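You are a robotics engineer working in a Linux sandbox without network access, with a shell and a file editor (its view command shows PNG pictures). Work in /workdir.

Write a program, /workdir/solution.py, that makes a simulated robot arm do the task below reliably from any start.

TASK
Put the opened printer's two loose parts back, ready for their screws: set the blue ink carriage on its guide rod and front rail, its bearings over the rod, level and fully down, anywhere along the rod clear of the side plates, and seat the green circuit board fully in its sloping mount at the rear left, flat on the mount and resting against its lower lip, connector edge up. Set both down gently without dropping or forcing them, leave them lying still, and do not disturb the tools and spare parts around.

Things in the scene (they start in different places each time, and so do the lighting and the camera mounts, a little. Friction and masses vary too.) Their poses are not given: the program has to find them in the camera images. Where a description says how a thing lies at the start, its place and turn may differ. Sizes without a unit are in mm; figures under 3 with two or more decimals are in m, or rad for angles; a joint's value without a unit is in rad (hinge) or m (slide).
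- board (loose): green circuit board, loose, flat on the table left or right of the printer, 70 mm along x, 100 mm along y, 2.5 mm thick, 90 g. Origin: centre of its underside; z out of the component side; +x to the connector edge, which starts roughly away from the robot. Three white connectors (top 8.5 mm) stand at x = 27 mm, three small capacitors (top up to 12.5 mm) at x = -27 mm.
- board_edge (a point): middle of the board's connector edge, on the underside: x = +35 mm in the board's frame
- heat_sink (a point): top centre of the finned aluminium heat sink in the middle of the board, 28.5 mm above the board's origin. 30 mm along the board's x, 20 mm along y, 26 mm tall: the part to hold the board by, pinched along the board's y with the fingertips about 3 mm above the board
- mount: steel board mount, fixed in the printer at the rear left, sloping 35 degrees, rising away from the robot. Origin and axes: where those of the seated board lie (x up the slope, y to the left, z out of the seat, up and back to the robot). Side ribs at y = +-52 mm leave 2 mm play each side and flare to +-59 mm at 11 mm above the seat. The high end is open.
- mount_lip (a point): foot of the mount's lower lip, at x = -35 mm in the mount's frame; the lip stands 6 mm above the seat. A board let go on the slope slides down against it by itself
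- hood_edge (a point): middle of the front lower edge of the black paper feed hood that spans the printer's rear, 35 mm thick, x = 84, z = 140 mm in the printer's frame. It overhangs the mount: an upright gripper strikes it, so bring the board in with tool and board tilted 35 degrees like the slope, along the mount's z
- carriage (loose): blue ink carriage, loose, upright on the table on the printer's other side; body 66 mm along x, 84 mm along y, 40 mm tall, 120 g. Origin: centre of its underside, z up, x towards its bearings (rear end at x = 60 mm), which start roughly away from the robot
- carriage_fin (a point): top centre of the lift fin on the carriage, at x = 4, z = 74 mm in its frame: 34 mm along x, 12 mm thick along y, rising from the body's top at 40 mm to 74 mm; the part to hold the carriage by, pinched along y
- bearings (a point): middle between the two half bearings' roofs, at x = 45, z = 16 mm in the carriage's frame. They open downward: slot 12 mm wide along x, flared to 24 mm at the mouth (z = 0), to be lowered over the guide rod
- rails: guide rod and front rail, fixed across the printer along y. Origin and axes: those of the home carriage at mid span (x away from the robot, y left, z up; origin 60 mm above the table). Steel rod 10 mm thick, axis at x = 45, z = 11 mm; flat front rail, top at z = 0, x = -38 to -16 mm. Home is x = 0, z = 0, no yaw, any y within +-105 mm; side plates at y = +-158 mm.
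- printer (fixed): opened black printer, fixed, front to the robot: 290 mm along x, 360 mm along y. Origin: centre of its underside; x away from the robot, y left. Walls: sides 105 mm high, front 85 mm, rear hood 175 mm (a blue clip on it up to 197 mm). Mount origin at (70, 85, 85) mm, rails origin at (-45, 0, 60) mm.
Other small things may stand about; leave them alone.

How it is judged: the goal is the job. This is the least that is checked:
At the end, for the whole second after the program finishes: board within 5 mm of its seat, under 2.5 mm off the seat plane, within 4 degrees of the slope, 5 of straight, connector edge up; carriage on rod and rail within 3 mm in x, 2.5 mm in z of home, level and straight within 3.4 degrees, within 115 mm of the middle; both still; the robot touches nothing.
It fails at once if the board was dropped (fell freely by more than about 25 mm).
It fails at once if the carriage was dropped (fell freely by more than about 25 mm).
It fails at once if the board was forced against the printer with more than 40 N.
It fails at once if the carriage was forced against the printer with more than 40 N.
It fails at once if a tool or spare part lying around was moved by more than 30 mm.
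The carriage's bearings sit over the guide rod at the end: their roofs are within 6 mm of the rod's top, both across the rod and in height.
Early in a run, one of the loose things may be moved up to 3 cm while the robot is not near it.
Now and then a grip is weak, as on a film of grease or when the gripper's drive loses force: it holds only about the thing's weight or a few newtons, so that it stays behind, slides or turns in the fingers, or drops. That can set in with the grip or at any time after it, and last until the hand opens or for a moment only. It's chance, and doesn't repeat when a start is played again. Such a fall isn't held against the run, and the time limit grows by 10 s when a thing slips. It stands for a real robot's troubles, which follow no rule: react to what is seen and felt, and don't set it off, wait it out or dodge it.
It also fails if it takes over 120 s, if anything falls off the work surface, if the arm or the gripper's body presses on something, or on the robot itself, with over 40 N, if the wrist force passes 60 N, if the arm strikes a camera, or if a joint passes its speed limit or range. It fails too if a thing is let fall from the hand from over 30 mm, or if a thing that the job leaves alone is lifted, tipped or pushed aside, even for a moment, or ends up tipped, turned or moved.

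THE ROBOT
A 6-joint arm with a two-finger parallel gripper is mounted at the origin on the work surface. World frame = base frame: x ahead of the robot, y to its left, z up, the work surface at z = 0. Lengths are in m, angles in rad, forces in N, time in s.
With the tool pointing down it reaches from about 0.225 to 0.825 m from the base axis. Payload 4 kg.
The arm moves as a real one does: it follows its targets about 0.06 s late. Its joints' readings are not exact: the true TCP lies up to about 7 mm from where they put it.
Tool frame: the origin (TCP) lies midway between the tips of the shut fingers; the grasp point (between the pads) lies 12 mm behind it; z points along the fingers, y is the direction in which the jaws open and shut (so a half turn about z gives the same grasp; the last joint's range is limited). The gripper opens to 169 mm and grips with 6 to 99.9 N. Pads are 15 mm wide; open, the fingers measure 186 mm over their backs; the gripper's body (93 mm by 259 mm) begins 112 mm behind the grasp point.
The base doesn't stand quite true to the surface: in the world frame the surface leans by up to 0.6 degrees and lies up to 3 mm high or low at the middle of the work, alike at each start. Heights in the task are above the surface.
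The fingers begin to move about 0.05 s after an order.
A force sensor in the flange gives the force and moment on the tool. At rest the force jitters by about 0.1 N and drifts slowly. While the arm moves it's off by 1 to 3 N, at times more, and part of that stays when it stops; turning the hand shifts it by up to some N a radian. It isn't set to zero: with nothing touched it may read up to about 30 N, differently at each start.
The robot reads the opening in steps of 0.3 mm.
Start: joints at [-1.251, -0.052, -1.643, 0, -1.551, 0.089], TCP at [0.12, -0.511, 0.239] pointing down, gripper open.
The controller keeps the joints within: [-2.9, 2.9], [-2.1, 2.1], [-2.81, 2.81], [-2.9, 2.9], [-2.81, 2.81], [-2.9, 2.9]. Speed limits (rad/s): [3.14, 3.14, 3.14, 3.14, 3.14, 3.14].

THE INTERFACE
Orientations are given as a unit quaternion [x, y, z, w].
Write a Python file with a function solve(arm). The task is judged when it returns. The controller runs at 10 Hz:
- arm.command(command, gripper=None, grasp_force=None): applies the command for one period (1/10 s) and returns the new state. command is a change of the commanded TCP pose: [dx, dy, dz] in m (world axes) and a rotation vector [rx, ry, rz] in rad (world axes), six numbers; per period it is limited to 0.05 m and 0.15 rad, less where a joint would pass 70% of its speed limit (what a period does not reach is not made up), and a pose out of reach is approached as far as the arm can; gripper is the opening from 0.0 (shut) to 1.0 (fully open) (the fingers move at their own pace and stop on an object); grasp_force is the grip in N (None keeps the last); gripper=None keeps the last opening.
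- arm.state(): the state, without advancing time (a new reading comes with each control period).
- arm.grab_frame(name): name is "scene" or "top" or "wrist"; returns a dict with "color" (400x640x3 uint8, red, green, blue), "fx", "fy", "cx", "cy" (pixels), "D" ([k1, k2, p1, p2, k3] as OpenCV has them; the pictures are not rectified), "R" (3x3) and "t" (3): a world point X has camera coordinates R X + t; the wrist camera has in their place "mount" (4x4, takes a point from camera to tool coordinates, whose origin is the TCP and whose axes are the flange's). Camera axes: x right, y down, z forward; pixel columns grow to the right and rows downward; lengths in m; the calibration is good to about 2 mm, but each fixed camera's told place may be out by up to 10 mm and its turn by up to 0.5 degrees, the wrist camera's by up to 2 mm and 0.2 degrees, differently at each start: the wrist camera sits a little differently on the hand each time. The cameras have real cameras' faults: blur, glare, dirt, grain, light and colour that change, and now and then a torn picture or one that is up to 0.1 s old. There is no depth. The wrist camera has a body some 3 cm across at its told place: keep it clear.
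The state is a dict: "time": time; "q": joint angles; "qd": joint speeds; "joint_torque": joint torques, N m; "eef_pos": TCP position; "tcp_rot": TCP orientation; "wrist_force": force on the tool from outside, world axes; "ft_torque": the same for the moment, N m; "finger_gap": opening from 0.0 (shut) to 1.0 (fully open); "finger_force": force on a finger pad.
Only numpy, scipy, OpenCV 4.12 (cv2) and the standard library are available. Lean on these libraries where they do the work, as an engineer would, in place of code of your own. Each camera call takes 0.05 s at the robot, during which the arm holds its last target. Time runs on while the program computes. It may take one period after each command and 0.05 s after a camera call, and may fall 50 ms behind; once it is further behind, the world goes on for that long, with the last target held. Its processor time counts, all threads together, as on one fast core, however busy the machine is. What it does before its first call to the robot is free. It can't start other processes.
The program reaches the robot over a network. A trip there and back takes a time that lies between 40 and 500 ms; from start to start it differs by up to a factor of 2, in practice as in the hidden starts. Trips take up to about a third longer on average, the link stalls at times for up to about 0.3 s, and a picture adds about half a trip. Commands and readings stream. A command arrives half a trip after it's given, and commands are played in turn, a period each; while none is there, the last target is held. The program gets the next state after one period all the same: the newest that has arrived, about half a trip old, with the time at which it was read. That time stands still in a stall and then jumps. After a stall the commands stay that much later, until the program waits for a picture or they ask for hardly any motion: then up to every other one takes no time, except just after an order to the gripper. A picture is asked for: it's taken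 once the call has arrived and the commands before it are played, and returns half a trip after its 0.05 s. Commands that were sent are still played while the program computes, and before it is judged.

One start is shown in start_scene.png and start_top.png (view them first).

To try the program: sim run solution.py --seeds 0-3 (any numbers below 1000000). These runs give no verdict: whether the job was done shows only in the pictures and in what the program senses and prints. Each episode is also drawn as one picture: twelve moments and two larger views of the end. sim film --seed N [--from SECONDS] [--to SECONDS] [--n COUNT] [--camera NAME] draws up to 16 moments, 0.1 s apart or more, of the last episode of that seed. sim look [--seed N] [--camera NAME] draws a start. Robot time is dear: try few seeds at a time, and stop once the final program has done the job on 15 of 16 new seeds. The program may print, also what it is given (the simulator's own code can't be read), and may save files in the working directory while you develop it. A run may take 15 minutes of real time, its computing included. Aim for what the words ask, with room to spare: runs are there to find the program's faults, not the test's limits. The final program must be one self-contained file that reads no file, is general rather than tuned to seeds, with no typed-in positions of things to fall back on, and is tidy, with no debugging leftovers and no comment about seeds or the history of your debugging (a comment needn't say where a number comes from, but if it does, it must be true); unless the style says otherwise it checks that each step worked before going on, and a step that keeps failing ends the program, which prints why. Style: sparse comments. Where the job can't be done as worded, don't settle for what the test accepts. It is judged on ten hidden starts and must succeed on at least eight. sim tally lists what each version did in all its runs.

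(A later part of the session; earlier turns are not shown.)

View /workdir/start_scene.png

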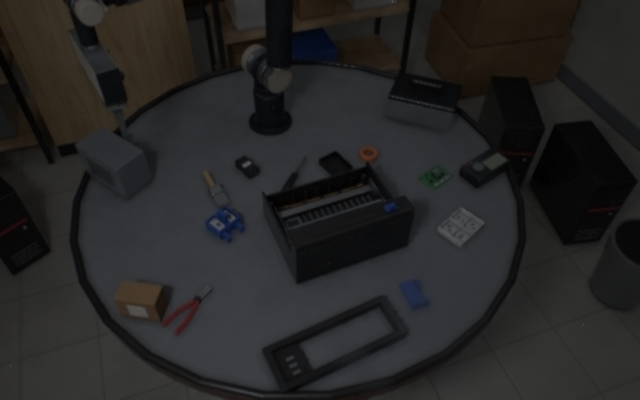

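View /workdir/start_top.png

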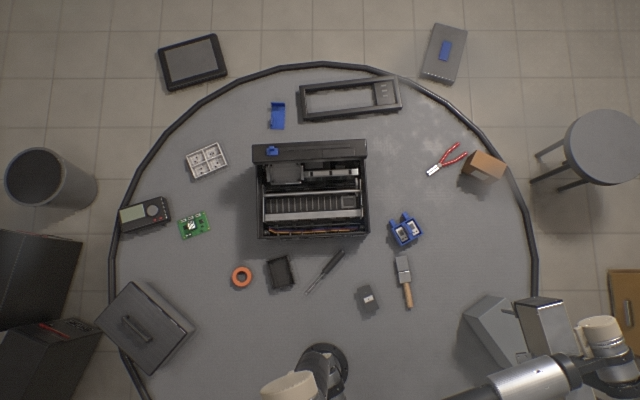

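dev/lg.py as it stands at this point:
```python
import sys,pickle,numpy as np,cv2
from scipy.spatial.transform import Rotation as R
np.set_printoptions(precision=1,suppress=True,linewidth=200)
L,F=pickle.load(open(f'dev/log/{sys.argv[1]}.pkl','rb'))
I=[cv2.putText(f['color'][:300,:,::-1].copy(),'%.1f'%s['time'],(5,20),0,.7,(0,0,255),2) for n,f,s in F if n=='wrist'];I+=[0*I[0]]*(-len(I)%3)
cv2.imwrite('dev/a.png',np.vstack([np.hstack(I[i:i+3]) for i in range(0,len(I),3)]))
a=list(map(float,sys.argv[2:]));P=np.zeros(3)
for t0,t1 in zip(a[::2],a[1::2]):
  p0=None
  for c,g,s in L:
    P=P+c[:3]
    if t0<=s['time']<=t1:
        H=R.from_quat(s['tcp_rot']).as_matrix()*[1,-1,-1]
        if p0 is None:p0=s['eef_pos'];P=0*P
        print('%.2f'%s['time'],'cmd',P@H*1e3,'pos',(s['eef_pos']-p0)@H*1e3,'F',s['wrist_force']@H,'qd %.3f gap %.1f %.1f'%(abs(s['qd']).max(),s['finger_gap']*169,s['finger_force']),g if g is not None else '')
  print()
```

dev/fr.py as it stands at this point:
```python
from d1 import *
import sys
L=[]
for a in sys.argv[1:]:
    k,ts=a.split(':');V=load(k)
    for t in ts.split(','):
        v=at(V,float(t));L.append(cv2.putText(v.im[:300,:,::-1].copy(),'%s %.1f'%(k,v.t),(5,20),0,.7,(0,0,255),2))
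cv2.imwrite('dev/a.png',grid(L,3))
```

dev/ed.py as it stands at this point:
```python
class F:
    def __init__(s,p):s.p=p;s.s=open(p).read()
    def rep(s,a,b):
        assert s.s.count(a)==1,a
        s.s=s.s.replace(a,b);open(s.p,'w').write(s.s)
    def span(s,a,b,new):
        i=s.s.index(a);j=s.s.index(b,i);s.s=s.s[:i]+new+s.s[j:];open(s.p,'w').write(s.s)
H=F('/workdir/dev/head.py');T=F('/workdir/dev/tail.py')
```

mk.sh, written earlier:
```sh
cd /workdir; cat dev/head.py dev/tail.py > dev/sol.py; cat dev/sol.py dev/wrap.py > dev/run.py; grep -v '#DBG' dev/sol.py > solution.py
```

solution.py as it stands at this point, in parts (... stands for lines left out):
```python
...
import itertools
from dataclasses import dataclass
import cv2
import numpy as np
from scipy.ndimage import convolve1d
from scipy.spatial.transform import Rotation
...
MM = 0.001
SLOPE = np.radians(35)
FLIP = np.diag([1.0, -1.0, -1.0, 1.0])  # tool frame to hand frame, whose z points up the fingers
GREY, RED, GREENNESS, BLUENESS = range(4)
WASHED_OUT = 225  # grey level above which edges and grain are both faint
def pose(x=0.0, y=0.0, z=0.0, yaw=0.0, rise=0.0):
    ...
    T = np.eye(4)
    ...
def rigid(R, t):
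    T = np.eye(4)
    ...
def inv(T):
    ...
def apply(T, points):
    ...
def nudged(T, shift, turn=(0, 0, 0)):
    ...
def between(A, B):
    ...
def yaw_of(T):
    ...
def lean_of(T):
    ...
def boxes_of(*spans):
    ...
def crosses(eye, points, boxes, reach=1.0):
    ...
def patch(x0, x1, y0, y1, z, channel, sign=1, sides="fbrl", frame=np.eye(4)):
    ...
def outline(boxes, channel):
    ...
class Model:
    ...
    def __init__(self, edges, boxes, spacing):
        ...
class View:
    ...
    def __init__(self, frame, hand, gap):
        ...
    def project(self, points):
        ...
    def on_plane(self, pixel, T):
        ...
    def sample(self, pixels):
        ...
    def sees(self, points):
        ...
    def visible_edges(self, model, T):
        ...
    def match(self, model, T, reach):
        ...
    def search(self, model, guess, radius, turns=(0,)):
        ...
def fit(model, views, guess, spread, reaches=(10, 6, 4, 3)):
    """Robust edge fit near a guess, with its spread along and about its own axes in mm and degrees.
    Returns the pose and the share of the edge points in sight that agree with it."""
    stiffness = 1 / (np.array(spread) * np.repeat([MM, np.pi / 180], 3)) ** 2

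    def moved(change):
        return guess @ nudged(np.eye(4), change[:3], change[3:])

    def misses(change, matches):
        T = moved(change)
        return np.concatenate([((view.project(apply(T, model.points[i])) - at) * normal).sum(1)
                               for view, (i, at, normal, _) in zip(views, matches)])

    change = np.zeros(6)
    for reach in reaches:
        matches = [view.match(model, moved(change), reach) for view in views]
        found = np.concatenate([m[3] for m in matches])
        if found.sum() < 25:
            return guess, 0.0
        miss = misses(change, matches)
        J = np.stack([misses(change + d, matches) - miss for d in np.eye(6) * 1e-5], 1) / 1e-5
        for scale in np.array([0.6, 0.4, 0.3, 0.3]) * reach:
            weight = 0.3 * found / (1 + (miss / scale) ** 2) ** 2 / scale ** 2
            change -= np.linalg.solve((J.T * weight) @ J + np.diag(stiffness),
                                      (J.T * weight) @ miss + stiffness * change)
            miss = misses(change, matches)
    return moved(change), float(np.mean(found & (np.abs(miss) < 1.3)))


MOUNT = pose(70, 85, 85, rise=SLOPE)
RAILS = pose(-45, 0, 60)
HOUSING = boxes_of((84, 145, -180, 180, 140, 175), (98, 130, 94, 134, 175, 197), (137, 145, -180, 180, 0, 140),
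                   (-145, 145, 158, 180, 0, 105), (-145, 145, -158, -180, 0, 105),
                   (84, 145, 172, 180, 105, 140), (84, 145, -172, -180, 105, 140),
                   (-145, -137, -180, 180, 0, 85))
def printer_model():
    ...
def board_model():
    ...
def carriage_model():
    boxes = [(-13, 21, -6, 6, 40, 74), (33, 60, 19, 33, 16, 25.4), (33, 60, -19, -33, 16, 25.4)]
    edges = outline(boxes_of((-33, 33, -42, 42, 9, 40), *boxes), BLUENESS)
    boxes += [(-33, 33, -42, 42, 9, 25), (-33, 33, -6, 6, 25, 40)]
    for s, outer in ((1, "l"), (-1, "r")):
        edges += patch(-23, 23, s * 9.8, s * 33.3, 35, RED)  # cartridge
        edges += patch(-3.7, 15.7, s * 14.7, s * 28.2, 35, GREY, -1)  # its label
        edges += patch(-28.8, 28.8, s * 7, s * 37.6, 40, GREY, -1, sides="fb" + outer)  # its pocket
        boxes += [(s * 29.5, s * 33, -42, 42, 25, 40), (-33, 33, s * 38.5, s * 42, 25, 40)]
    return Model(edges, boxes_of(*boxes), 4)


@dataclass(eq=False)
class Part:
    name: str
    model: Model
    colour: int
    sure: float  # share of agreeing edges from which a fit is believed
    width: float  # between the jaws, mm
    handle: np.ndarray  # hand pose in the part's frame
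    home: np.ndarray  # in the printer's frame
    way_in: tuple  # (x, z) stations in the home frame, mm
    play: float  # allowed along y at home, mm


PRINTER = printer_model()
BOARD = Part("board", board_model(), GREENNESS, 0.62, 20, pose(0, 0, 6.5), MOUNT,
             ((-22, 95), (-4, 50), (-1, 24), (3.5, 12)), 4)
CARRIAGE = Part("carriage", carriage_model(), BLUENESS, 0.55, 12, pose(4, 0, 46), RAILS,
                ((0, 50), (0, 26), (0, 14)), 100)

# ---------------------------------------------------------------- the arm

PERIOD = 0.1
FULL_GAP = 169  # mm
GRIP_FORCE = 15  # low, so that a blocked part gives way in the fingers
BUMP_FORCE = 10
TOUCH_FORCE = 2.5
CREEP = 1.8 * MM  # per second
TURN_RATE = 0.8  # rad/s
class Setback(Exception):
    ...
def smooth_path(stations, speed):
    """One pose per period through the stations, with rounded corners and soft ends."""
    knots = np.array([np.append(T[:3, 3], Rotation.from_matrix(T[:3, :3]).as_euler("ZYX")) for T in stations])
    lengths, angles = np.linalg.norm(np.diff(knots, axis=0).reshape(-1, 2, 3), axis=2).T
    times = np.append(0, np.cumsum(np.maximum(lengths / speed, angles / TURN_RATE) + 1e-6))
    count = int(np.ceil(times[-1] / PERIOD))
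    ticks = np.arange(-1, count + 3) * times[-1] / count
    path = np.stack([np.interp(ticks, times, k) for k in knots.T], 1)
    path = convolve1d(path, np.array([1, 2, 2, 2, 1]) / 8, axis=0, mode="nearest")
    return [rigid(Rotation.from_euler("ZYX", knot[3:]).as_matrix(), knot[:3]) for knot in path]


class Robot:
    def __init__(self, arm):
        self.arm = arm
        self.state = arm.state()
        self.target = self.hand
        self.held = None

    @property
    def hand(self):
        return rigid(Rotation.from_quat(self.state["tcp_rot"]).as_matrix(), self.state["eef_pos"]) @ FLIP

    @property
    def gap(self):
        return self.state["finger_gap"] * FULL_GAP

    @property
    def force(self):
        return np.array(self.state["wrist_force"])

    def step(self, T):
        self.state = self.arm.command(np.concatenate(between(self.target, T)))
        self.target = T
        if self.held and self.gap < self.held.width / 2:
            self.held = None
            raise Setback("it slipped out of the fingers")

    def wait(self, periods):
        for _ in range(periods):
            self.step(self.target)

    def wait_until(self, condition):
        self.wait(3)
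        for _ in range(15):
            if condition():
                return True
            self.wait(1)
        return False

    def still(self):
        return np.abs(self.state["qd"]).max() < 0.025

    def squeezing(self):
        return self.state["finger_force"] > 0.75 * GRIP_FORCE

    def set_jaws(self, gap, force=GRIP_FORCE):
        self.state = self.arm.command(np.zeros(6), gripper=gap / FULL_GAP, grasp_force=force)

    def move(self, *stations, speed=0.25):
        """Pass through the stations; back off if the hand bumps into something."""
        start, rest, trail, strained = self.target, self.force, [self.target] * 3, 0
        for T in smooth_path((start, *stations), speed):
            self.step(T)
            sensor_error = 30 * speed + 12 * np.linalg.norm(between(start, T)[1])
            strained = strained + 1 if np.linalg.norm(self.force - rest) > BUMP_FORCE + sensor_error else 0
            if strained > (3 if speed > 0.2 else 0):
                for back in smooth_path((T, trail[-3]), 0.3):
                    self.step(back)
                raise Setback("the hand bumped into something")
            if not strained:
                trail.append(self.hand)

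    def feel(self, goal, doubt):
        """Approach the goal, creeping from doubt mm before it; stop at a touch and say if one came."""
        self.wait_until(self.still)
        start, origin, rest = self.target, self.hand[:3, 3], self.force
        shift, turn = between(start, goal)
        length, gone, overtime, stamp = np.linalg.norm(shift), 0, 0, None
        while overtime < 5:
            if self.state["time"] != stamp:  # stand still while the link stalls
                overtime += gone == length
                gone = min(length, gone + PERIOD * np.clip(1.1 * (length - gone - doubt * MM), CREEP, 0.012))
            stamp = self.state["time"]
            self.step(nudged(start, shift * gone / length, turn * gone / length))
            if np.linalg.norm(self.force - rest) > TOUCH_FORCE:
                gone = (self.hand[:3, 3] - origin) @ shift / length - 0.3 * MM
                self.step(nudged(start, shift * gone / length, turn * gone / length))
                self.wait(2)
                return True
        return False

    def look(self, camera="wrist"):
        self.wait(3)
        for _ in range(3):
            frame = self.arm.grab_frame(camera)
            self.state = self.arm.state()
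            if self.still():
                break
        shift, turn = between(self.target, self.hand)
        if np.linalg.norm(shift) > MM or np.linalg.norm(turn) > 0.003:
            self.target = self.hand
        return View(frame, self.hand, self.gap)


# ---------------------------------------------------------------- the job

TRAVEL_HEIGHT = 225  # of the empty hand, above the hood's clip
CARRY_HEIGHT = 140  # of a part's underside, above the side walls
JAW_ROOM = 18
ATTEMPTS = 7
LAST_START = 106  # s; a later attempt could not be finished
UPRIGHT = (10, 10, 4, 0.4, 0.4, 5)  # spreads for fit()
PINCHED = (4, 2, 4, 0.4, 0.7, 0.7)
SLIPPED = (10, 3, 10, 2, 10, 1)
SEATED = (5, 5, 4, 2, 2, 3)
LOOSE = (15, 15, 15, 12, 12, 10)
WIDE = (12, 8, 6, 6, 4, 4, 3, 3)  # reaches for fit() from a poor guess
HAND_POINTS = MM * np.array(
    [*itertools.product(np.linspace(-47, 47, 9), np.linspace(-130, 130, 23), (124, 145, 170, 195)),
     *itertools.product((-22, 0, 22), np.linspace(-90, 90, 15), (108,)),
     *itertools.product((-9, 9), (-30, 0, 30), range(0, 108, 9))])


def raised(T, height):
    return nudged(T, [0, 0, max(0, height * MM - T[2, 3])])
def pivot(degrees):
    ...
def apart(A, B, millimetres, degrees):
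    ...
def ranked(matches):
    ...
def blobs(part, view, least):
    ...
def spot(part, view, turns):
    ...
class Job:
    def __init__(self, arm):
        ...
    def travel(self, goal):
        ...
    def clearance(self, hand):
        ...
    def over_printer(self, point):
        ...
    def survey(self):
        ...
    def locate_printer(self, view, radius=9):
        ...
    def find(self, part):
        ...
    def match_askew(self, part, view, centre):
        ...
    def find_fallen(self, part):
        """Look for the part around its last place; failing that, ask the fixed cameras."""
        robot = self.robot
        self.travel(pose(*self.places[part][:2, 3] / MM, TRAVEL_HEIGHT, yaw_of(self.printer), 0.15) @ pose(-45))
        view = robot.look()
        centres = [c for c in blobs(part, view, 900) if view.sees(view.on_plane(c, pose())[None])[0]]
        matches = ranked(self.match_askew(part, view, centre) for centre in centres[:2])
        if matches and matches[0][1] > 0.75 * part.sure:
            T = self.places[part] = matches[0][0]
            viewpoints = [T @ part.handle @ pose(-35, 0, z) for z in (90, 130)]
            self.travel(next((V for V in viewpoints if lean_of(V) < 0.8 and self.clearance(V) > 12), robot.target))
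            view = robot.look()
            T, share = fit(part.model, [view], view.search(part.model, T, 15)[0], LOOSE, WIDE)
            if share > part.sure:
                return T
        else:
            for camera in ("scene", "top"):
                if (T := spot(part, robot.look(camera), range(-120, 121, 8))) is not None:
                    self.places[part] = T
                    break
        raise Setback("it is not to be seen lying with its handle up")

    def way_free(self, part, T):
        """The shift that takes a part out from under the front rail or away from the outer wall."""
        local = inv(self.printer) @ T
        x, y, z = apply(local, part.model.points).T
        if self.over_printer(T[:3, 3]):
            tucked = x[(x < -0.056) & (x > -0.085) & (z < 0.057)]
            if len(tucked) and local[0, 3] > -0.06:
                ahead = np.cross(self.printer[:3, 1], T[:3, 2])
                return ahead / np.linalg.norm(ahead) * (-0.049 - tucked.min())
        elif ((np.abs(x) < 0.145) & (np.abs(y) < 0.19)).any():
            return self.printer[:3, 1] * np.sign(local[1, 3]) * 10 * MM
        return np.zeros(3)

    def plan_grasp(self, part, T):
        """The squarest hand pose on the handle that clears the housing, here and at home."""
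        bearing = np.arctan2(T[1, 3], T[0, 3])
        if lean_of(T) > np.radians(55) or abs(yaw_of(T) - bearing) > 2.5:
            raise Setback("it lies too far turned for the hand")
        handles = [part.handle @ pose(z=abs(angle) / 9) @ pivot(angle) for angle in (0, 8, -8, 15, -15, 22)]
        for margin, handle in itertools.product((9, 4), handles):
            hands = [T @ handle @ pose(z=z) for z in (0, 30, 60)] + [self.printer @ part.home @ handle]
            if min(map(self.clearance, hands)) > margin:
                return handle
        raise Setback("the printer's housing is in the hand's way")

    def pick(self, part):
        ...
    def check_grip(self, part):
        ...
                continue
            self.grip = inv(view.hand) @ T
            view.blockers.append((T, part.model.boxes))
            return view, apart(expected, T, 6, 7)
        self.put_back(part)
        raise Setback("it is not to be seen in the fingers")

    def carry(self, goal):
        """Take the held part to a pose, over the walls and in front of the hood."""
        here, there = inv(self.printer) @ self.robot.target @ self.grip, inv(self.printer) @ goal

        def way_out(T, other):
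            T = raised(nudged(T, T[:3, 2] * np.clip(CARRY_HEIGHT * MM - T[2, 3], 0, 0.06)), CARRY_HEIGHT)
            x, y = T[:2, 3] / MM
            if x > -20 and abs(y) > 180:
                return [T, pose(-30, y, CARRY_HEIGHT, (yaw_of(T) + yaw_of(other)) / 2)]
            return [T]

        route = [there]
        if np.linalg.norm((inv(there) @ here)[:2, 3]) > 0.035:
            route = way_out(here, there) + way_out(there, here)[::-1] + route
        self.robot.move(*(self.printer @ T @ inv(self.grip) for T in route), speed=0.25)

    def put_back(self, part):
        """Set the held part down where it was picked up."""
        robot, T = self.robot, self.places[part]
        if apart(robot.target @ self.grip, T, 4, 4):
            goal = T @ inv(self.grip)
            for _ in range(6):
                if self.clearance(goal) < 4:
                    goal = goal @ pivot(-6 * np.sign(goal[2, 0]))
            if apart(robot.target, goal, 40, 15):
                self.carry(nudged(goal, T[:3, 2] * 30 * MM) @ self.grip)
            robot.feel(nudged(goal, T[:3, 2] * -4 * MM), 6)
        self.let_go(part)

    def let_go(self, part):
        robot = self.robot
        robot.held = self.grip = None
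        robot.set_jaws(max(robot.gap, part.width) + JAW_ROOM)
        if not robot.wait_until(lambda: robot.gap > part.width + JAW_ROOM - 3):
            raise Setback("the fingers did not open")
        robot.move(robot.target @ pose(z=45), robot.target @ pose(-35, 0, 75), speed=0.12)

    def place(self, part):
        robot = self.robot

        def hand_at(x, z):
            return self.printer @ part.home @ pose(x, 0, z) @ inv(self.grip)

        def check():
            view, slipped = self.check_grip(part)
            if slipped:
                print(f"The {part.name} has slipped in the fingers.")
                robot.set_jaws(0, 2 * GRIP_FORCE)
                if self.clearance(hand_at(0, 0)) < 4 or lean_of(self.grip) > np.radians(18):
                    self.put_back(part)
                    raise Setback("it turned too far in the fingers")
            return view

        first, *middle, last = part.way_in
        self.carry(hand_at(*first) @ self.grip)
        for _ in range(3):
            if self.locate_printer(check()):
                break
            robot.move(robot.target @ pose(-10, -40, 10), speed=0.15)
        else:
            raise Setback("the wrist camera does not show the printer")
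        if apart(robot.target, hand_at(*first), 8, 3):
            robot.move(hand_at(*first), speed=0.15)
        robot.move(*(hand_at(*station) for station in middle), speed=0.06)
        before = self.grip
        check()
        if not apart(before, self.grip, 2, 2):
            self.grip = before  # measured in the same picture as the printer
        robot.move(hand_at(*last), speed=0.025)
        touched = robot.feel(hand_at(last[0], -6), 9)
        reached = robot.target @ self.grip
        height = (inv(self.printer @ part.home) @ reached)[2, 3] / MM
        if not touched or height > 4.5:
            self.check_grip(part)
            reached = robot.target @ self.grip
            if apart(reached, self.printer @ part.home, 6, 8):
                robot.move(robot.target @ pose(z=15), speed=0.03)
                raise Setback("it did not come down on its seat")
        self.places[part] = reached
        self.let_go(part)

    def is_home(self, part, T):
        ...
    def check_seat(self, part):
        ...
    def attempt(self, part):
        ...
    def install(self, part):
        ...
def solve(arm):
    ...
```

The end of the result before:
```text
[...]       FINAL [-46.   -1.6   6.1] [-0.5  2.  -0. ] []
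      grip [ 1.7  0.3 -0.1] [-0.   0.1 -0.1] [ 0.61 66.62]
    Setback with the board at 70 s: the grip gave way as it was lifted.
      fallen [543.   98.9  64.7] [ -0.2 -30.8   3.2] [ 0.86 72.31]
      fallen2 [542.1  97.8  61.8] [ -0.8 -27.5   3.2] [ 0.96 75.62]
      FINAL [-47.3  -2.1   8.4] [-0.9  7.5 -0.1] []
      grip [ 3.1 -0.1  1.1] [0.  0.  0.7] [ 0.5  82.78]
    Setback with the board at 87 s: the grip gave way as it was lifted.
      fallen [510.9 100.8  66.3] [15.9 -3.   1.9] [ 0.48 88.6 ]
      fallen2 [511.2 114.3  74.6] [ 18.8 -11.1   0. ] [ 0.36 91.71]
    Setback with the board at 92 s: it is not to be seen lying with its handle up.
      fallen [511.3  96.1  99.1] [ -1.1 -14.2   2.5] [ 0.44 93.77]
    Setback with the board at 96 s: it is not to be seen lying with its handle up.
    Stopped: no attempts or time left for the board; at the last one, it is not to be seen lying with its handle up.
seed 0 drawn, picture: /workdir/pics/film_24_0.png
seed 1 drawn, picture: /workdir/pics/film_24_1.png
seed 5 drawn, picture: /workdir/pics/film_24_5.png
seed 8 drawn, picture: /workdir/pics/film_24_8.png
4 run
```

```bash
cd /workdir; python3 dev/lg.py 01892 32.6 34.2 | cut -c1-120;python3 dev/lg.py 44578 69.6 71.3 75 79 | cut -c1-120; python3 dev/fr.py 44578:60,64.6,71.6,74.3,75.5,80.5 19226:21,36.3,57 01892:23,27.6,34.5,66.6,82.8,88
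```

View /workdir/dev/a.png

```text
32.70 cmd [0. 0. 0.] pos [0. 0. 0.] F [10.2  0.7  4.5] qd 0.003 gap 36.2 0.0 
32.79 cmd [0. 0. 0.] pos [0. 0. 0.] F [10.1 -0.7  8.2] qd 0.012 gap 20.1 13.5 
32.89 cmd [0. 0. 0.] pos [0. 0. 0.] F [9.6 0.4 6.5] qd 0.003 gap 20.1 14.9 
32.97 cmd [-0.   0.   0.5] pos [0.1 0.  0.1] F [9.7 0.1 6.4] qd 0.003 gap 20.1 14.9 
33.08 cmd [-0.   0.   1.9] pos [0.1 0.  0.1] F [9.6 0.4 6.3] qd 0.002 gap 20.1 14.9 
33.20 cmd [-0.   0.   4.2] pos [0.1 0.  0. ] F [9.7 0.3 6.3] qd 0.002 gap 20.1 14.9 
33.26 cmd [-0.   0.   7.5] pos [0.1 0.  0.1] F [9.6 0.1 6.2] qd 0.003 gap 20.1 14.9 
33.36 cmd [-0.   0.  10.8] pos [0.1 0.1 0.1] F [9.5 0.2 6.5] qd 0.004 gap 20.1 14.9 
33.42 cmd [-0.   0.  13.1] pos [0.2 0.1 0.2] F [9.2 0.7 4.3] qd 0.041 gap 19.8 14.9 
33.60 cmd [-0.  -0.  14.5] pos [ 0.9 -1.   3.6] F [10.2  1.1  3.3] qd 0.085 gap 19.8 14.9 
33.68 cmd [-0. -0. 15.] pos [ 0.2 -1.3  6.2] F [ 6.2  0.9 -1.2] qd 0.142 gap 19.8 15.0 
33.77 cmd [-0. -0. 15.] pos [-0.1 -1.   9.1] F [ 7.8  1.  -5.8] qd 0.097 gap 20.1 15.1 
33.85 cmd [-0. -0. 15.] pos [-0.4 -0.8 11.1] F [ 7.8  0.9 -7.3] qd 0.072 gap 20.4 15.0 
33.98 cmd [-0.1 -0.  15. ] pos [-1.1 -0.7 13.5] F [ 7.3  0.9 -8.8] qd 0.041 gap 20.4 15.0 

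69.66 cmd [0. 0. 0.] pos [0. 0. 0.] F [-15.    3.3 -12.2] qd 0.003 gap 30.0 0.0 
69.78 cmd [0. 0. 0.] pos [ 0. -0.  0.] F [-15.    3.5 -12. ] qd 0.002 gap 30.0 0.0 
69.85 cmd [0. 0. 0.] pos [-0. -0. -0.] F [-15.2   3.2 -12.1] qd 0.003 gap 24.6 0.0 
69.97 cmd [0. 0. 0.] pos [0.2 0.3 0. ] F [-15.1   3.5 -11.7] qd 0.011 gap 11.9 15.0 
70.08 cmd [0. 0. 0.] pos [0.2 0.3 0. ] F [-15.3   3.4 -11.7] qd 0.004 gap 11.9 15.0 
70.12 cmd [0.  0.  0.5] pos [0.2 0.3 0. ] F [-15.3   3.4 -11.8] qd 0.004 gap 11.9 15.0 
70.27 cmd [0.  0.  1.9] pos [0.2 0.3 0. ] F [-15.1   3.2 -11.9] qd 0.004 gap 11.9 15.0 
70.35 cmd [0.  0.  4.2] pos [ 0.2  0.3 -0. ] F [-15.5   3.3 -11.9] qd 0.003 gap 11.9 15.0 
70.47 cmd [0.  0.  7.5] pos [0.2 0.3 0. ] F [-15.7   3.5 -12.9] qd 0.010 gap 11.9 15.0 
70.58 cmd [ 0.   0.  10.8] pos [1.1 0.4 1.4] F [-14.1   3.4 -16.2] qd 0.065 gap 11.9 15.0 
70.65 cmd [ 0.1  0.  13.1] pos [2.2 0.5 3. ] F [-12.9   2.9 -17.8] qd 0.097 gap 11.9 15.0 
70.75 cmd [ 0.1  0.  14.5] pos [3.  1.  6.2] F [-13.3   2.9 -18.3] qd 0.133 gap 11.9 15.0 
70.88 cmd [ 0.1  0.  15. ] pos [ 4.5  1.8 10.7] F [-12.5   2.3 -18.5] qd 0.131 gap 11.9 15.0 
70.98 cmd [ 0.1  0.1 15. ] pos [ 4.9  2.5 13.6] F [-13.3   3.1 -17.8] qd 0.091 gap 11.9 15.0 
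71.08 cmd [ 0.1  0.1 15. ] pos [ 4.4  2.6 15.1] F [-13.2   3.  -18.3] qd 0.054 gap 11.9 15.0 
71.12 cmd [ 0.1  0.1 15. ] pos [ 4.3  2.5 15.4] F [-12.5   3.7 -18.1] qd 0.033 gap 11.9 15.0 

75.03 cmd [0. 0. 0.] pos [0. 0. 0.] F [ -0.3   2.9 -16.9] qd 0.317 gap 11.9 30.0 
75.12 cmd [-22.3   3.2  -0.3] pos [-8.8  0.   6.2] F [ -6.9   5.4 -12.3] qd 0.412 gap 11.9 30.0 
75.23 cmd [-45.    6.4  -0.4] pos [-21.9   0.9  14.4] F [ -3.6   3.4 -15. ] qd 0.863 gap 11.9 30.0 
75.33 cmd [-62.8   9.1  -1. ] pos [-41.3   3.3  21.9] F [ -6.3   3.5 -15. ] qd 1.117 gap 11.9 30.0 
75.43 cmd [-72.7  11.   -4.6] pos [-61.7   6.1  28.4] F [ -5.6   3.7 -15.2] qd 1.255 gap 11.9 30.0 
75.52 cmd [-75.2  12.  -13.9] pos [-79.1   8.4  34.4] F [ -9.    3.9 -14.8] qd 1.249 gap 11.9 30.0 
75.64 cmd [-73.3  12.3 -25.1] pos [-99.5  12.5  40.9] F [-10.8   2.5 -12.7] qd 0.864 gap 11.9 30.0 
75.73 cmd [-70.5  12.4 -36.4] pos [-107.8   15.2   39.4] F [-13.7   3.5 -12.5] qd 0.550 gap 11.9 30.0 
75.84 cmd [-69.4  12.3 -43.1] pos [-111.5   16.5   28.7] F [-12.8   3.9 -13.4] qd 0.458 gap 11.9 30.0 
75.92 cmd [-69.1  12.3 -45.4] pos [-110.4   16.8   17.8] F [-11.3   5.5   0.3] qd 0.313 gap 11.9 30.0 
76.04 cmd [-70.1  12.3 -43.9] pos [-98.1  16.8   8.9] F [-6.1  5.7 21. ] qd 0.502 gap 11.9 30.0 
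76.13 cmd [-70.7  12.3 -42.9] pos [-90.4  16.7   4. ] F [ 0.3  5.7 19.1] qd 0.186 gap 11.9 30.0 
76.23 cmd [-70.8  12.3 -42.7] pos [-87.9  16.8   1.5] F [ 1.4  5.8 16.9] qd 0.048 gap 11.9 30.0 
76.33 cmd [-70.8  12.3 -42.7] pos [-87.7  16.8   1.2] F [ 1.2  6.1 17.2] qd 0.004 gap 11.9 30.0 
76.42 cmd [-70.4  12.3 -43.8] pos [-87.7  16.8   1.2] F [ 1.3  5.9 17.2] qd 0.004 gap 11.9 30.0 
76.52 cmd [-70.   12.3 -44.9] pos [-87.7  16.8   1.2] F [ 0.9  5.8 17.1] qd 0.002 gap 11.9 30.0 
76.61 cmd [-69.6  12.3 -46.1] pos [-87.7  16.8   1.2] F [ 1.   5.8 17.3] qd 0.004 gap 11.9 30.0 
76.73 cmd [-69.3  12.3 -47.1] pos [-87.   16.8   0.4] F [ 1.   5.6 16.8] qd 0.036 gap 11.9 30.0 
76.83 cmd [-68.9  12.3 -48.2] pos [-86.2  16.8  -0.6] F [ 2.   5.7 16.6] qd 0.034 gap 11.9 30.2 
76.88 cmd [-68.5  12.3 -49.3] pos [-85.8  16.8  -1.1] F [ 1.7  5.8 16.7] qd 0.033 gap 11.9 31.5 
77.02 cmd [-68.2  12.3 -50.4] pos [-84.8  16.8  -2.1] F [ 1.3  5.9 17.1] qd 0.031 gap 11.9 37.5 
77.13 cmd [-67.8  12.3 -51.5] pos [-83.9  16.9  -3. ] F [ 0.7  6.1 18.6] qd 0.030 gap 11.9 42.7 
77.20 cmd [-67.4  12.3 -52.6] pos [-83.3  16.9  -3.5] F [ 1.2  6.9 19.4] qd 0.033 gap 11.9 45.6 
77.31 cmd [-67.1  12.4 -53.7] pos [-82.3  16.9  -4.3] F [ 1.   6.7 21.4] qd 0.029 gap 11.9 49.5 
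77.42 cmd [-68.8  12.4 -48.8] pos [-81.3  16.9  -5.1] F [ 1.7  7.  22.5] qd 0.030 gap 11.9 52.4 
77.52 cmd [-68.8  12.4 -48.7] pos [-80.4  16.9  -5.8] F [ 2.5  7.  22.5] qd 0.033 gap 11.9 53.7 
77.63 cmd [-68.9  12.4 -48.6] pos [-79.4  16.8  -6.5] F [ 2.   6.5 19.2] qd 0.021 gap 11.9 53.7 
77.72 cmd [-68.9  12.8 -48.6] pos [-80.7  17.3  -5.4] F [4.2 4.  4.1] qd 0.057 gap 11.9 52.9 0.17751479289940827
77.83 cmd [-68.9  12.8 -48.6] pos [-81.2  17.3  -5.2] F [6.2 4.4 4.4] qd 0.004 gap 11.9 53.0 
77.94 cmd [-68.8  12.9 -48.7] pos [-81.4  17.3  -5.1] F [5.2 4.7 9.4] qd 0.003 gap 11.9 38.8 
78.03 cmd [-68.9  12.6 -48.6] pos [-81.2  18.7  -5.1] F [ 6.6 11.3  9. ] qd 0.013 gap 24.0 14.2 
78.13 cmd [-68.9  12.6 -48.7] pos [-81.2  19.1  -5.1] F [ 6.3 11.4  9.1] qd 0.003 gap 29.1 14.3 
78.20 cmd [-68.8  12.6 -47.2] pos [-81.2  19.1  -5.1] F [ 6.4 10.1  9. ] qd 0.004 gap 29.7 14.4 
78.33 cmd [-68.6  12.6 -43. ] pos [-81.2  19.1  -5.1] F [ 6.5 10.1  8.8] qd 0.003 gap 29.7 14.4 
78.43 cmd [-68.3  12.6 -35.9] pos [-81.2  19.1  -5.1] F [ 6.6 10.3  8.6] qd 0.008 gap 29.7 14.2 
78.53 cmd [-67.9  12.6 -26. ] pos [-81.9  19.2  -4.7] F [5.8 9.4 7.5] qd 0.066 gap 29.7 13.5 
78.61 cmd [-68.6  12.6 -15.5] pos [-84.4  19.3  -3.3] F [2.9 9.  4.7] qd 0.140 gap 29.7 11.2 
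78.73 cmd [-71.5  12.6  -6.6] pos [-91.   19.3  -0.2] F [-3.1  6.2 -1.4] qd 0.247 gap 30.0 7.0 
78.83 cmd [-69.9  12.7 -10. ] pos [-99.8  19.3   2.5] F [ -9.9   4.2 -14.4] qd 0.294 gap 30.0 0.1 
78.88 cmd [-65.3  12.8 -16.7] pos [-102.9   19.     5.5] F [-10.2   3.6 -15.4] qd 0.274 gap 30.0 0.0 
78.88 cmd [-59.3  13.  -25.1] pos [-102.9   19.     5.5] F [-10.2   3.6 -15.4] qd 0.274 gap 30.0 0.0 
78.88 cmd [-53.4  13.3 -33.4] pos [-102.9   19.     5.5] F [-10.2   3.6 -15.4] qd 0.274 gap 30.0 0.0
```

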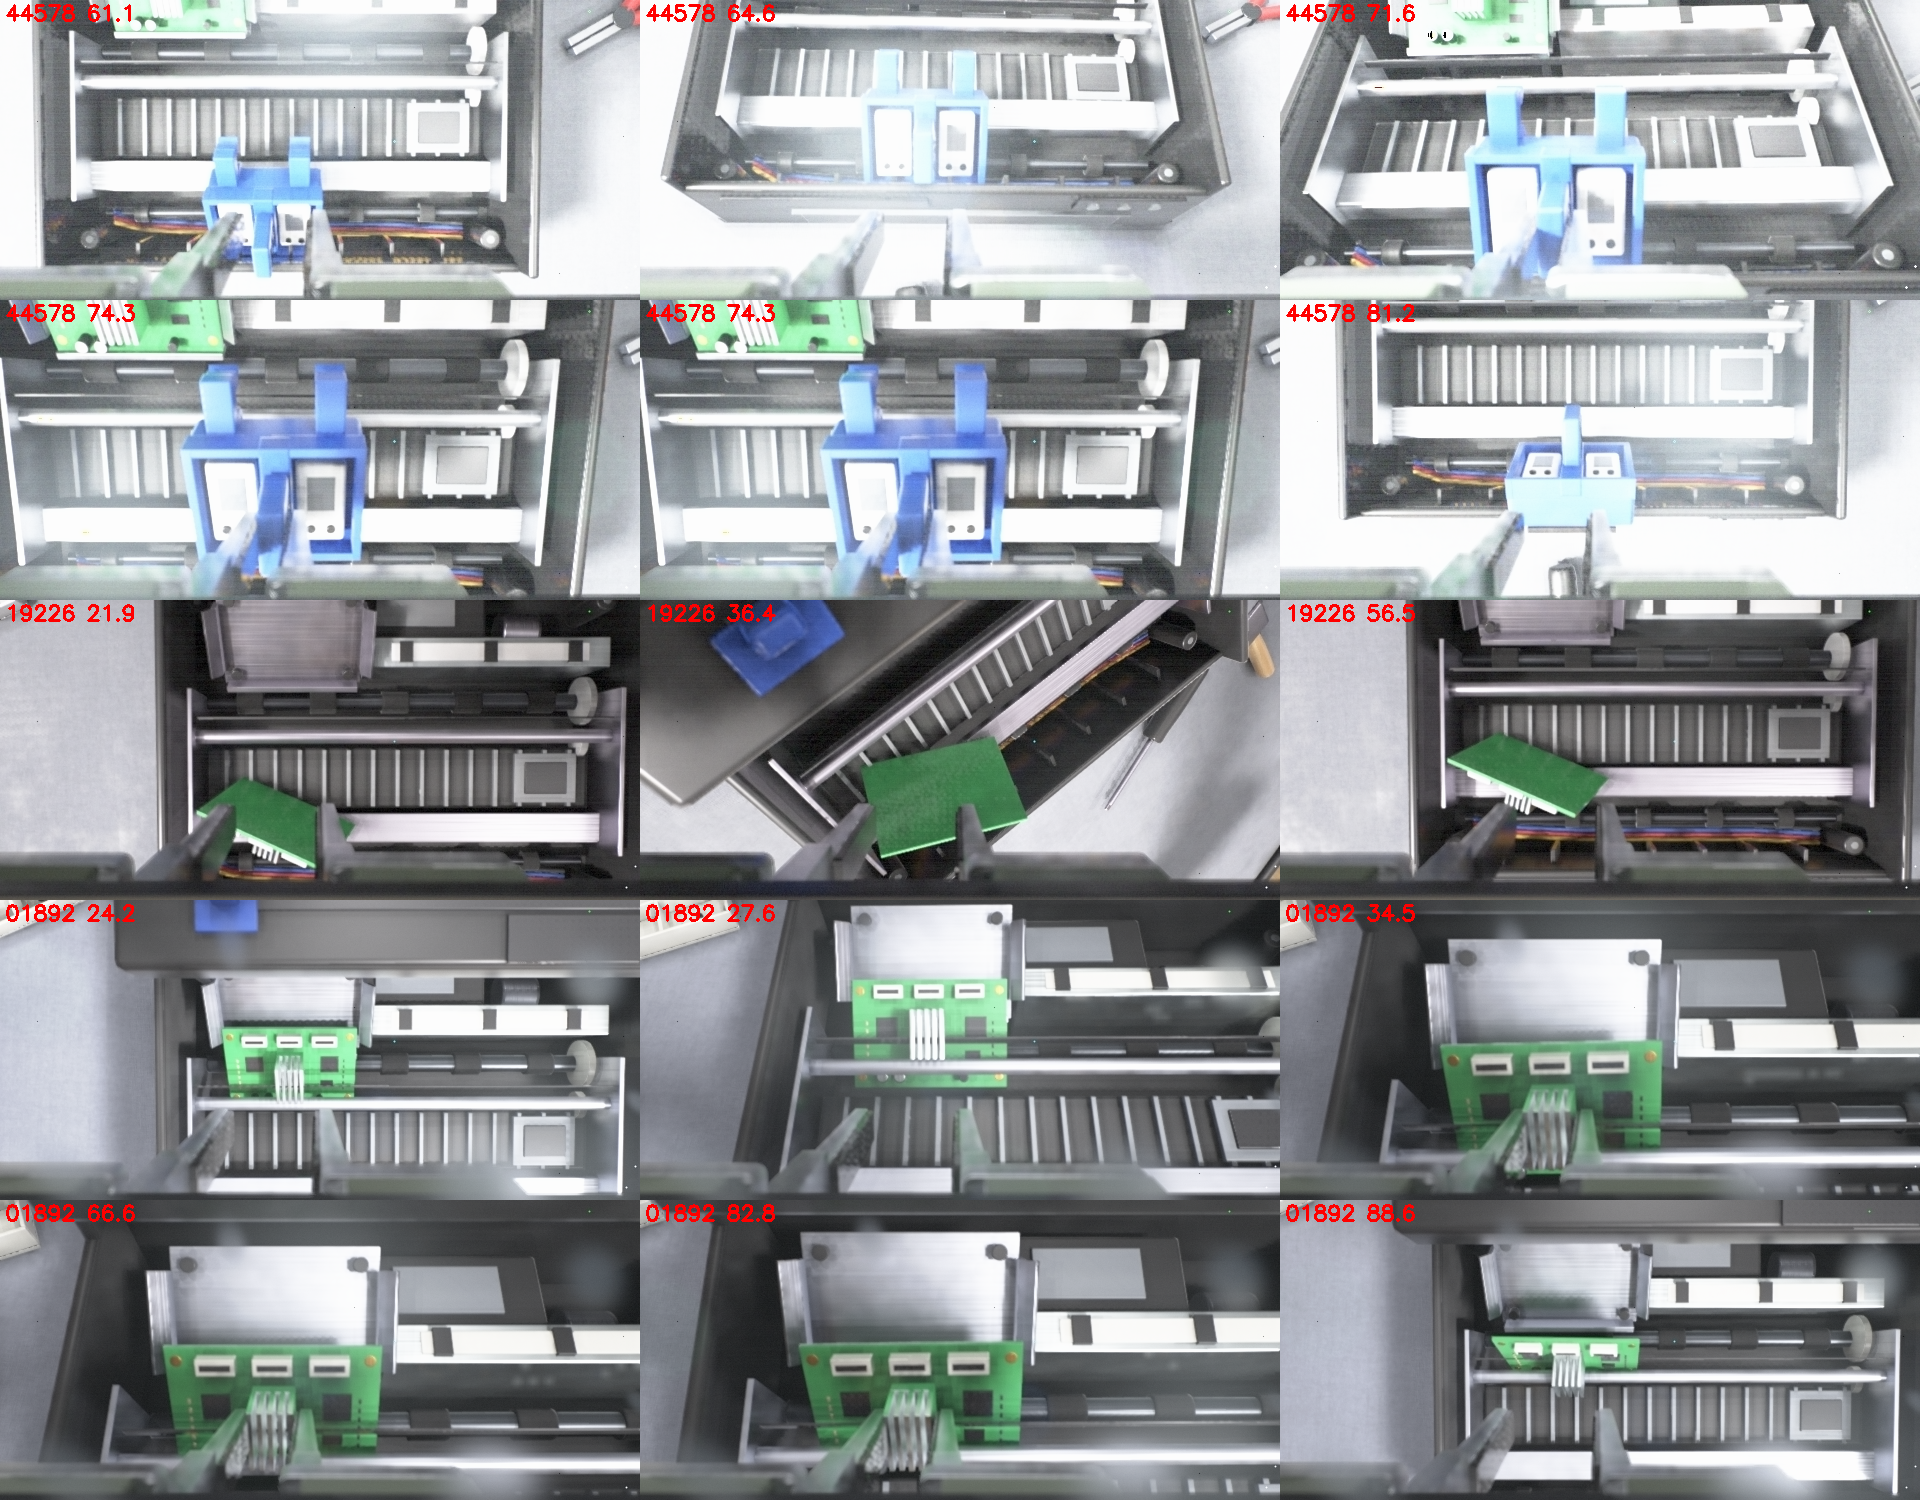

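```bash
cd /workdir/dev; python3 - <<'E'
from ed import *
H.rep("float(np.mean(found & (np.abs(miss) < 1.3)))","np.sum(found & (np.abs(miss) < 1.3)) / max(len(found), 70)")
T.rep("    play: float  # allowed along y at home, mm\n","    play: float  # allowed along y at home, mm\n    rest: np.ndarray  # where it can be set down for a fresh grip, in the printer's frame\n")
T.rep("(3.5, 12)), 4)","(3.5, 12)), 4, pose(-72, 0, 60))")
T.rep("(0, 14)), 100)","(0, 14)), 100, RAILS)")
T.rep("     *itertools.product((-22,","     *itertools.product((50, 86), (-38, -2), (206, 242)),\n     *itertools.product((-22,")
T.rep("HAND_POINTS = MM * np.array(\n","HAND_POINTS = MM * np.array(  # body, camera, slides, fingers\n")
T.rep("JAW_ROOM = 18\n","JAW_ROOM = 18\nMAX_LEAN = np.radians(53)\n")
T.rep("np.radians(55)","MAX_LEAN")
T.rep("lean_of(V) < 0.8","lean_of(V) < MAX_LEAN")
T.rep("lean_of(self.grip) > np.radians(18)","lean_of(hand_at(0, 0)) > MAX_LEAN")
T.span("    def way_free","    def plan_grasp",'''    def way_free(self, part, T):
        """The shift that takes a fallen part out from under the rail or rod, or away from the outer wall."""
        local = inv(self.printer) @ T
        points = apply(local, part.model.points)
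        if self.over_printer(T[:3, 3]):
            origin, up = local[:3, 3], local[:3, 2]
            ahead = np.cross([0, 1, 0], up) / np.hypot(up[0], up[2])
            for x, z in ((-61, 60), (5, 73)):
                edge = np.array([x * MM, origin[1], z * MM])
                if (edge - origin) @ up > 5 * MM and (edge - origin) @ ahead < 0:
                    overlap = ((edge - points) @ ahead).max() + 5 * MM
                    if overlap > 0:
                        return self.printer[:3, :3] @ ahead * overlap
        elif (np.abs(points[:, :2]) < (0.145, 0.19)).all(1).any():
            return self.printer[:3, 1] * np.sign(local[1, 3]) * 10 * MM
        return np.zeros(3)

''')
T.span("    def carry","    def let_go",'''    def carry(self, goal):
        """Take the hand to a goal in the printer, with the part coming in from the side along the rails."""
        here, there = (inv(self.printer) @ T @ self.grip for T in (self.robot.target, goal))
        route = []
        if np.linalg.norm((inv(there) @ here)[:2, 3]) > 0.035:
            out = here @ pose(z=np.clip(CARRY_HEIGHT - here[2, 3] / MM, 0, 60))
            route.append(raised(out, CARRY_HEIGHT))
            if abs(here[1, 3]) > 0.18:
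                route.append(pose(-42, np.clip(here[1, 3] / MM, -270, 270), CARRY_HEIGHT))
            route.append(raised(there, CARRY_HEIGHT))
        self.robot.move(*(self.printer @ T @ inv(self.grip) for T in route), goal)

    def set_down(self, part):
        """Give up the grip: where the part was picked up if it is still there, else on the rails."""
        robot, T = self.robot, self.places[part]
        offset = np.linalg.norm(between(robot.target @ self.grip, T)[0])
        if offset > 0.04:
            goal = self.printer @ part.rest @ inv(self.grip)
            for _ in range(6):
                if self.clearance(goal) < 4:
                    goal = goal @ pivot(-6 * np.sign(goal[2, 0]))
            self.carry(nudged(goal, [0, 0, 0.04]))
            robot.feel(nudged(goal, [0, 0, -0.005]), 8)
            self.places[part] = self.printer @ part.rest
        elif offset > 0.004:
            robot.feel(nudged(robot.target, -T[:3, 2] * (offset + 0.003)), 5)
        self.let_go(part)

''')
T.s=T.s.replace("put_back","set_down");T.rep("self.carry(hand_at(*first) @ self.grip)","self.carry(hand_at(*first))")
E
cd ..; sh dev/mk.sh; cat dev/run.py dev/inj.py > dev/runi.py; sim run dev/runi.py --seeds 0,5,8 | grep -v -e gap -e near -e '  printer'
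```

```text
seed 0: ran (86.28 s, 5.75 s of it while the program computed)
  peaks (forces smoothed over 0.04 s; joint_speed as a share of its limit): {'wrist_N': 6.88, 'joint_speed': 0.37}
  printed:
    log 44578
      find [ 525.  -331.9    1.1] [ 0.  -0.  34.5] [1.   7.44]
      grip [ 1.2 -0.7 -0.9] [0.  0.1 0.4] [ 0.85 15.76]
        or [ 1.2 -0.7 -0.9] [0.  0.1 0.4] [0.85]
    INJECT 18.15 [ 0.58128868 -0.19788982  0.15305872]
    Setback with the board at 19 s: it slipped out of the fingers.
      fallen [582.1 -69.8  63.5] [  0.1 -31.1  -4. ] [ 0.68 21.04]
      fallen2 [580.  -70.3  58.9] [  2.5 -33.3  -5. ] [ 0.77 24.34]
      FINAL [-96.4 -97.8  37. ] [-0.4  1.5 -4.2] []
      grip [ 0.8 -0.7 -2.7] [ 0.   0.5 -0.5] [ 0.97 31.82]
      grip [ 0.4 -0.9 -2.1] [ 0.   0.4 -0.5] [ 0.64 33.79]
        or [ 0.4 -0.9 -2.1] [ 0.   0.4 -0.5] [0.64]
      grip [ 0.5 -1.  -2.2] [-0.   0.4 -0.6] [ 0.57 36.32]
        or [ 0.5 -1.  -2.2] [-0.   0.4 -0.6] [0.57]
      TOUCH [3.5 0.  1.8] [-0.  0.  0.] [ 1.   41.72]
      FINAL [-0.5 -1.4 -2. ] [-0.1 -0.4 -0.1] []
    The board is seated.
      find [410.6 352.6   1.6] [ 0.   0.1 10.5] [ 0.83 48.89]
      grip [ 0.  -0.7 -0.5] [ 0.   0.1 -0. ] [ 0.74 57.16]
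        or [ 0.  -0.7 -0.5] [ 0.   0.1 -0. ] [0.74]
    INJECT 59.7417 [0.57190229 0.0767749  0.18648739]
    Setback with the carriage at 60 s: it slipped out of the fingers.
      fallen [565.4 -24.1  63.2] [-0.9  2.3  0.5] [ 0.71 62.12]
      fallen2 [566.7 -23.9  63.4] [-1.3  0.3 -0.4] [ 0.62 66.  ]
      FINAL [ 1.5 34.1  6. ] [-1.5  0.2 -0.7] []
      grip [ 0.6 -0.4 -1.7] [0.  0.  0.1] [ 0.69 72.81]
        or [ 0.6 -0.4 -1.7] [0.  0.  0.1] [0.69]
      grip [ 0.6 -0.5 -1.5] [0.  0.  0.1] [ 0.81 74.31]
        or [ 0.6 -0.5 -1.5] [0.  0.  0.1] [0.81]
      grip [ 0.5 -0.5 -1.7] [ 0.1 -0.1  0.1] [ 0.8 76. ]
        or [ 0.5 -0.5 -1.7] [ 0.1 -0.1  0.1] [0.8]
      TOUCH [-0.   0.   0.6] [0. 0. 0.] [ 1.   82.38]
      FINAL [ 0.8 -0.5  1.8] [ 0.1 -1.  -0.3] []
    The carriage is seated.
seed 5: ran (67.88 s, 5.03 s of it while the program computed)
  peaks (forces smoothed over 0.04 s; joint_speed as a share of its limit): {'wrist_N': 10.23, 'joint_speed': 0.3}
  printed:
    log 19226
      find [434.5 316.8  -1. ] [ -0.   -0.  -17.7] [0.99 7.99]
      grip [ 0.8 -0.9  0.4] [ 0.   0.1 -0.2] [ 0.96 16.58]
    INJECT 18.5 [0.54461562 0.17965933 0.15152543]
      grip [ 4.5 -4.1  0.2] [ 0.   0.  -0.2] [ 0.16 19.61]
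        or [ 4.5 -4.1  0.2] [ 0.   0.  -0.2] [0.16]
    Setback with the board at 20 s: it slipped out of the fingers.
      fallen [537.   61.8  61.7] [  3.9 -29.2 -10.3] [ 0.9  22.04]
      fallen2 [536.7  60.4  58.7] [  4.3 -29.5 -10.4] [ 0.88 25.28]
      FINAL [-94.9  -9.3  36.5] [-0.2  5.1 -6.8] []
      grip [ 1.3 -0.9  0.7] [-0.  -0.1 -0.7] [ 0.98 32.66]
      grip [ 1.3 -0.9  0.8] [-0.1 -0.1 -0.8] [ 0.98 34.37]
      grip [ 1.1 -0.9  0.4] [-0.1 -0.1 -0.7] [ 0.98 36.9 ]
      TOUCH [3.5 0.  1.6] [-0.  0. -0.] [ 1.   42.32]
      FINAL [-0.4 -0.8  0.7] [0. 1. 0.] []
    The board is seated.
      find [ 370.4 -397.2   -2. ] [  0.    0.1 -29.9] [ 0.98 48.57]
      grip [ 0.3 -0.6  0. ] [-0.   0.5 -0.2] [ 0.86 57.32]
        or [ 0.3 -0.6  0. ] [-0.   0.5 -0.2] [0.86]
    INJECT 59.8 [ 0.51741299 -0.180001    0.1861215 ]
    Setback with the carriage at 61 s: it slipped out of the fingers.
      fallen [515.  -51.5  58.8] [-0.5  0.4 -2.8] [ 0.96 62.42]
      fallen2 [515.5 -51.2  59.8] [-0.2  0.1 -2.7] [ 1.   66.38]
      FINAL [ -0.4 -35.9   2.4] [-0.2 -0.  -0.2] []
    The carriage is seated.
seed 8: ran (89.53 s, 4.92 s of it while the program computed)
  peaks (forces smoothed over 0.04 s; joint_speed as a share of its limit): {'wrist_N': 10.94, 'joint_speed': 0.31}
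  printed:
    log 01892
      find [469.7 364.7   0.2] [-0.  -0.  -0.6] [1. 8.]
      grip [ 0.1  0.1 -0.1] [ 0.  -0.1 -0.2] [ 1.   16.98]
      grip [0.1 0.1 0.3] [ 0.   0.1 -0.2] [ 1.   19.87]
    INJECT 20.8333 [0.52285291 0.09936048 0.14302546]
    Setback with the board at 22 s: it slipped out of the fingers.
      fallen [552.7 100.1  69.3] [  0.3 -13.    3.1] [ 0.99 24.07]
      fallen2 [553.3  99.4  66.3] [  0.8 -16.2   2.8] [ 0.91 26.77]
      FINAL [-35.3  -1.4   5.9] [ 0.5 18.8 -0.5] []
      grip [0.8 0.1 1.7] [-0.   0.1  0. ] [ 0.97 34.12]
      grip [1.  0.1 2.1] [-0.1  0.4 -0.1] [ 1.   35.87]
      grip [0.9 0.1 2. ] [-0.1  0.5  0. ] [ 1.   38.44]
      TOUCH [3.5 0.  0.6] [-0.  0.  0.] [ 1.   44.36]
      FINAL [-0.1 -0.4  0.6] [-0.4  0.8 -0. ] []
    The board is seated.
      find [ 414.1 -360.4   -0.7] [  0.1   0.1 -12. ] [ 0.98 50.84]
      grip [ 0.4  0.1 -0.1] [-0.   0.3 -0.2] [ 0.84 59.58]
        or [ 0.4  0.1 -0.1] [-0.   0.3 -0.2] [0.84]
    INJECT 61.5333 [ 0.49526655 -0.24138596  0.18512379]
    Setback with the carriage at 62 s: it slipped out of the fingers.
      fallen [481.9 -96.9  58.9] [-1.7  0.8  3.6] [ 0.96 64.24]
      fallen2 [482.2 -96.1  61.2] [0.1 0.6 3.6] [ 0.95 68.18]
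      FINAL [  -0.1 -107.     4.6] [0.1 0.5 0.4] []
      grip [ 1.  -0.1  0.4] [-0.   0.  -0.2] [ 0.88 75.36]
      grip [ 0.8  0.  -0.1] [-0.1  0.  -0.2] [ 0.9  77.37]
      grip [ 0.8  0.  -0.2] [-0.1 -0.  -0.2] [ 0.89 79.1 ]
      TOUCH [ 0.  -0.   0.5] [ 0.  0. -0.] [ 1.   85.33]
      FINAL [ 0.1 -0.4  1. ] [-0.4 -0.1  0.2] []
    The carriage is seated.
seed 0 drawn, picture: /workdir/pics/film_27_0.png
seed 5 drawn, picture: /workdir/pics/film_27_5.png
seed 8 drawn, picture: /workdir/pics/film_27_8.png
3 run
```

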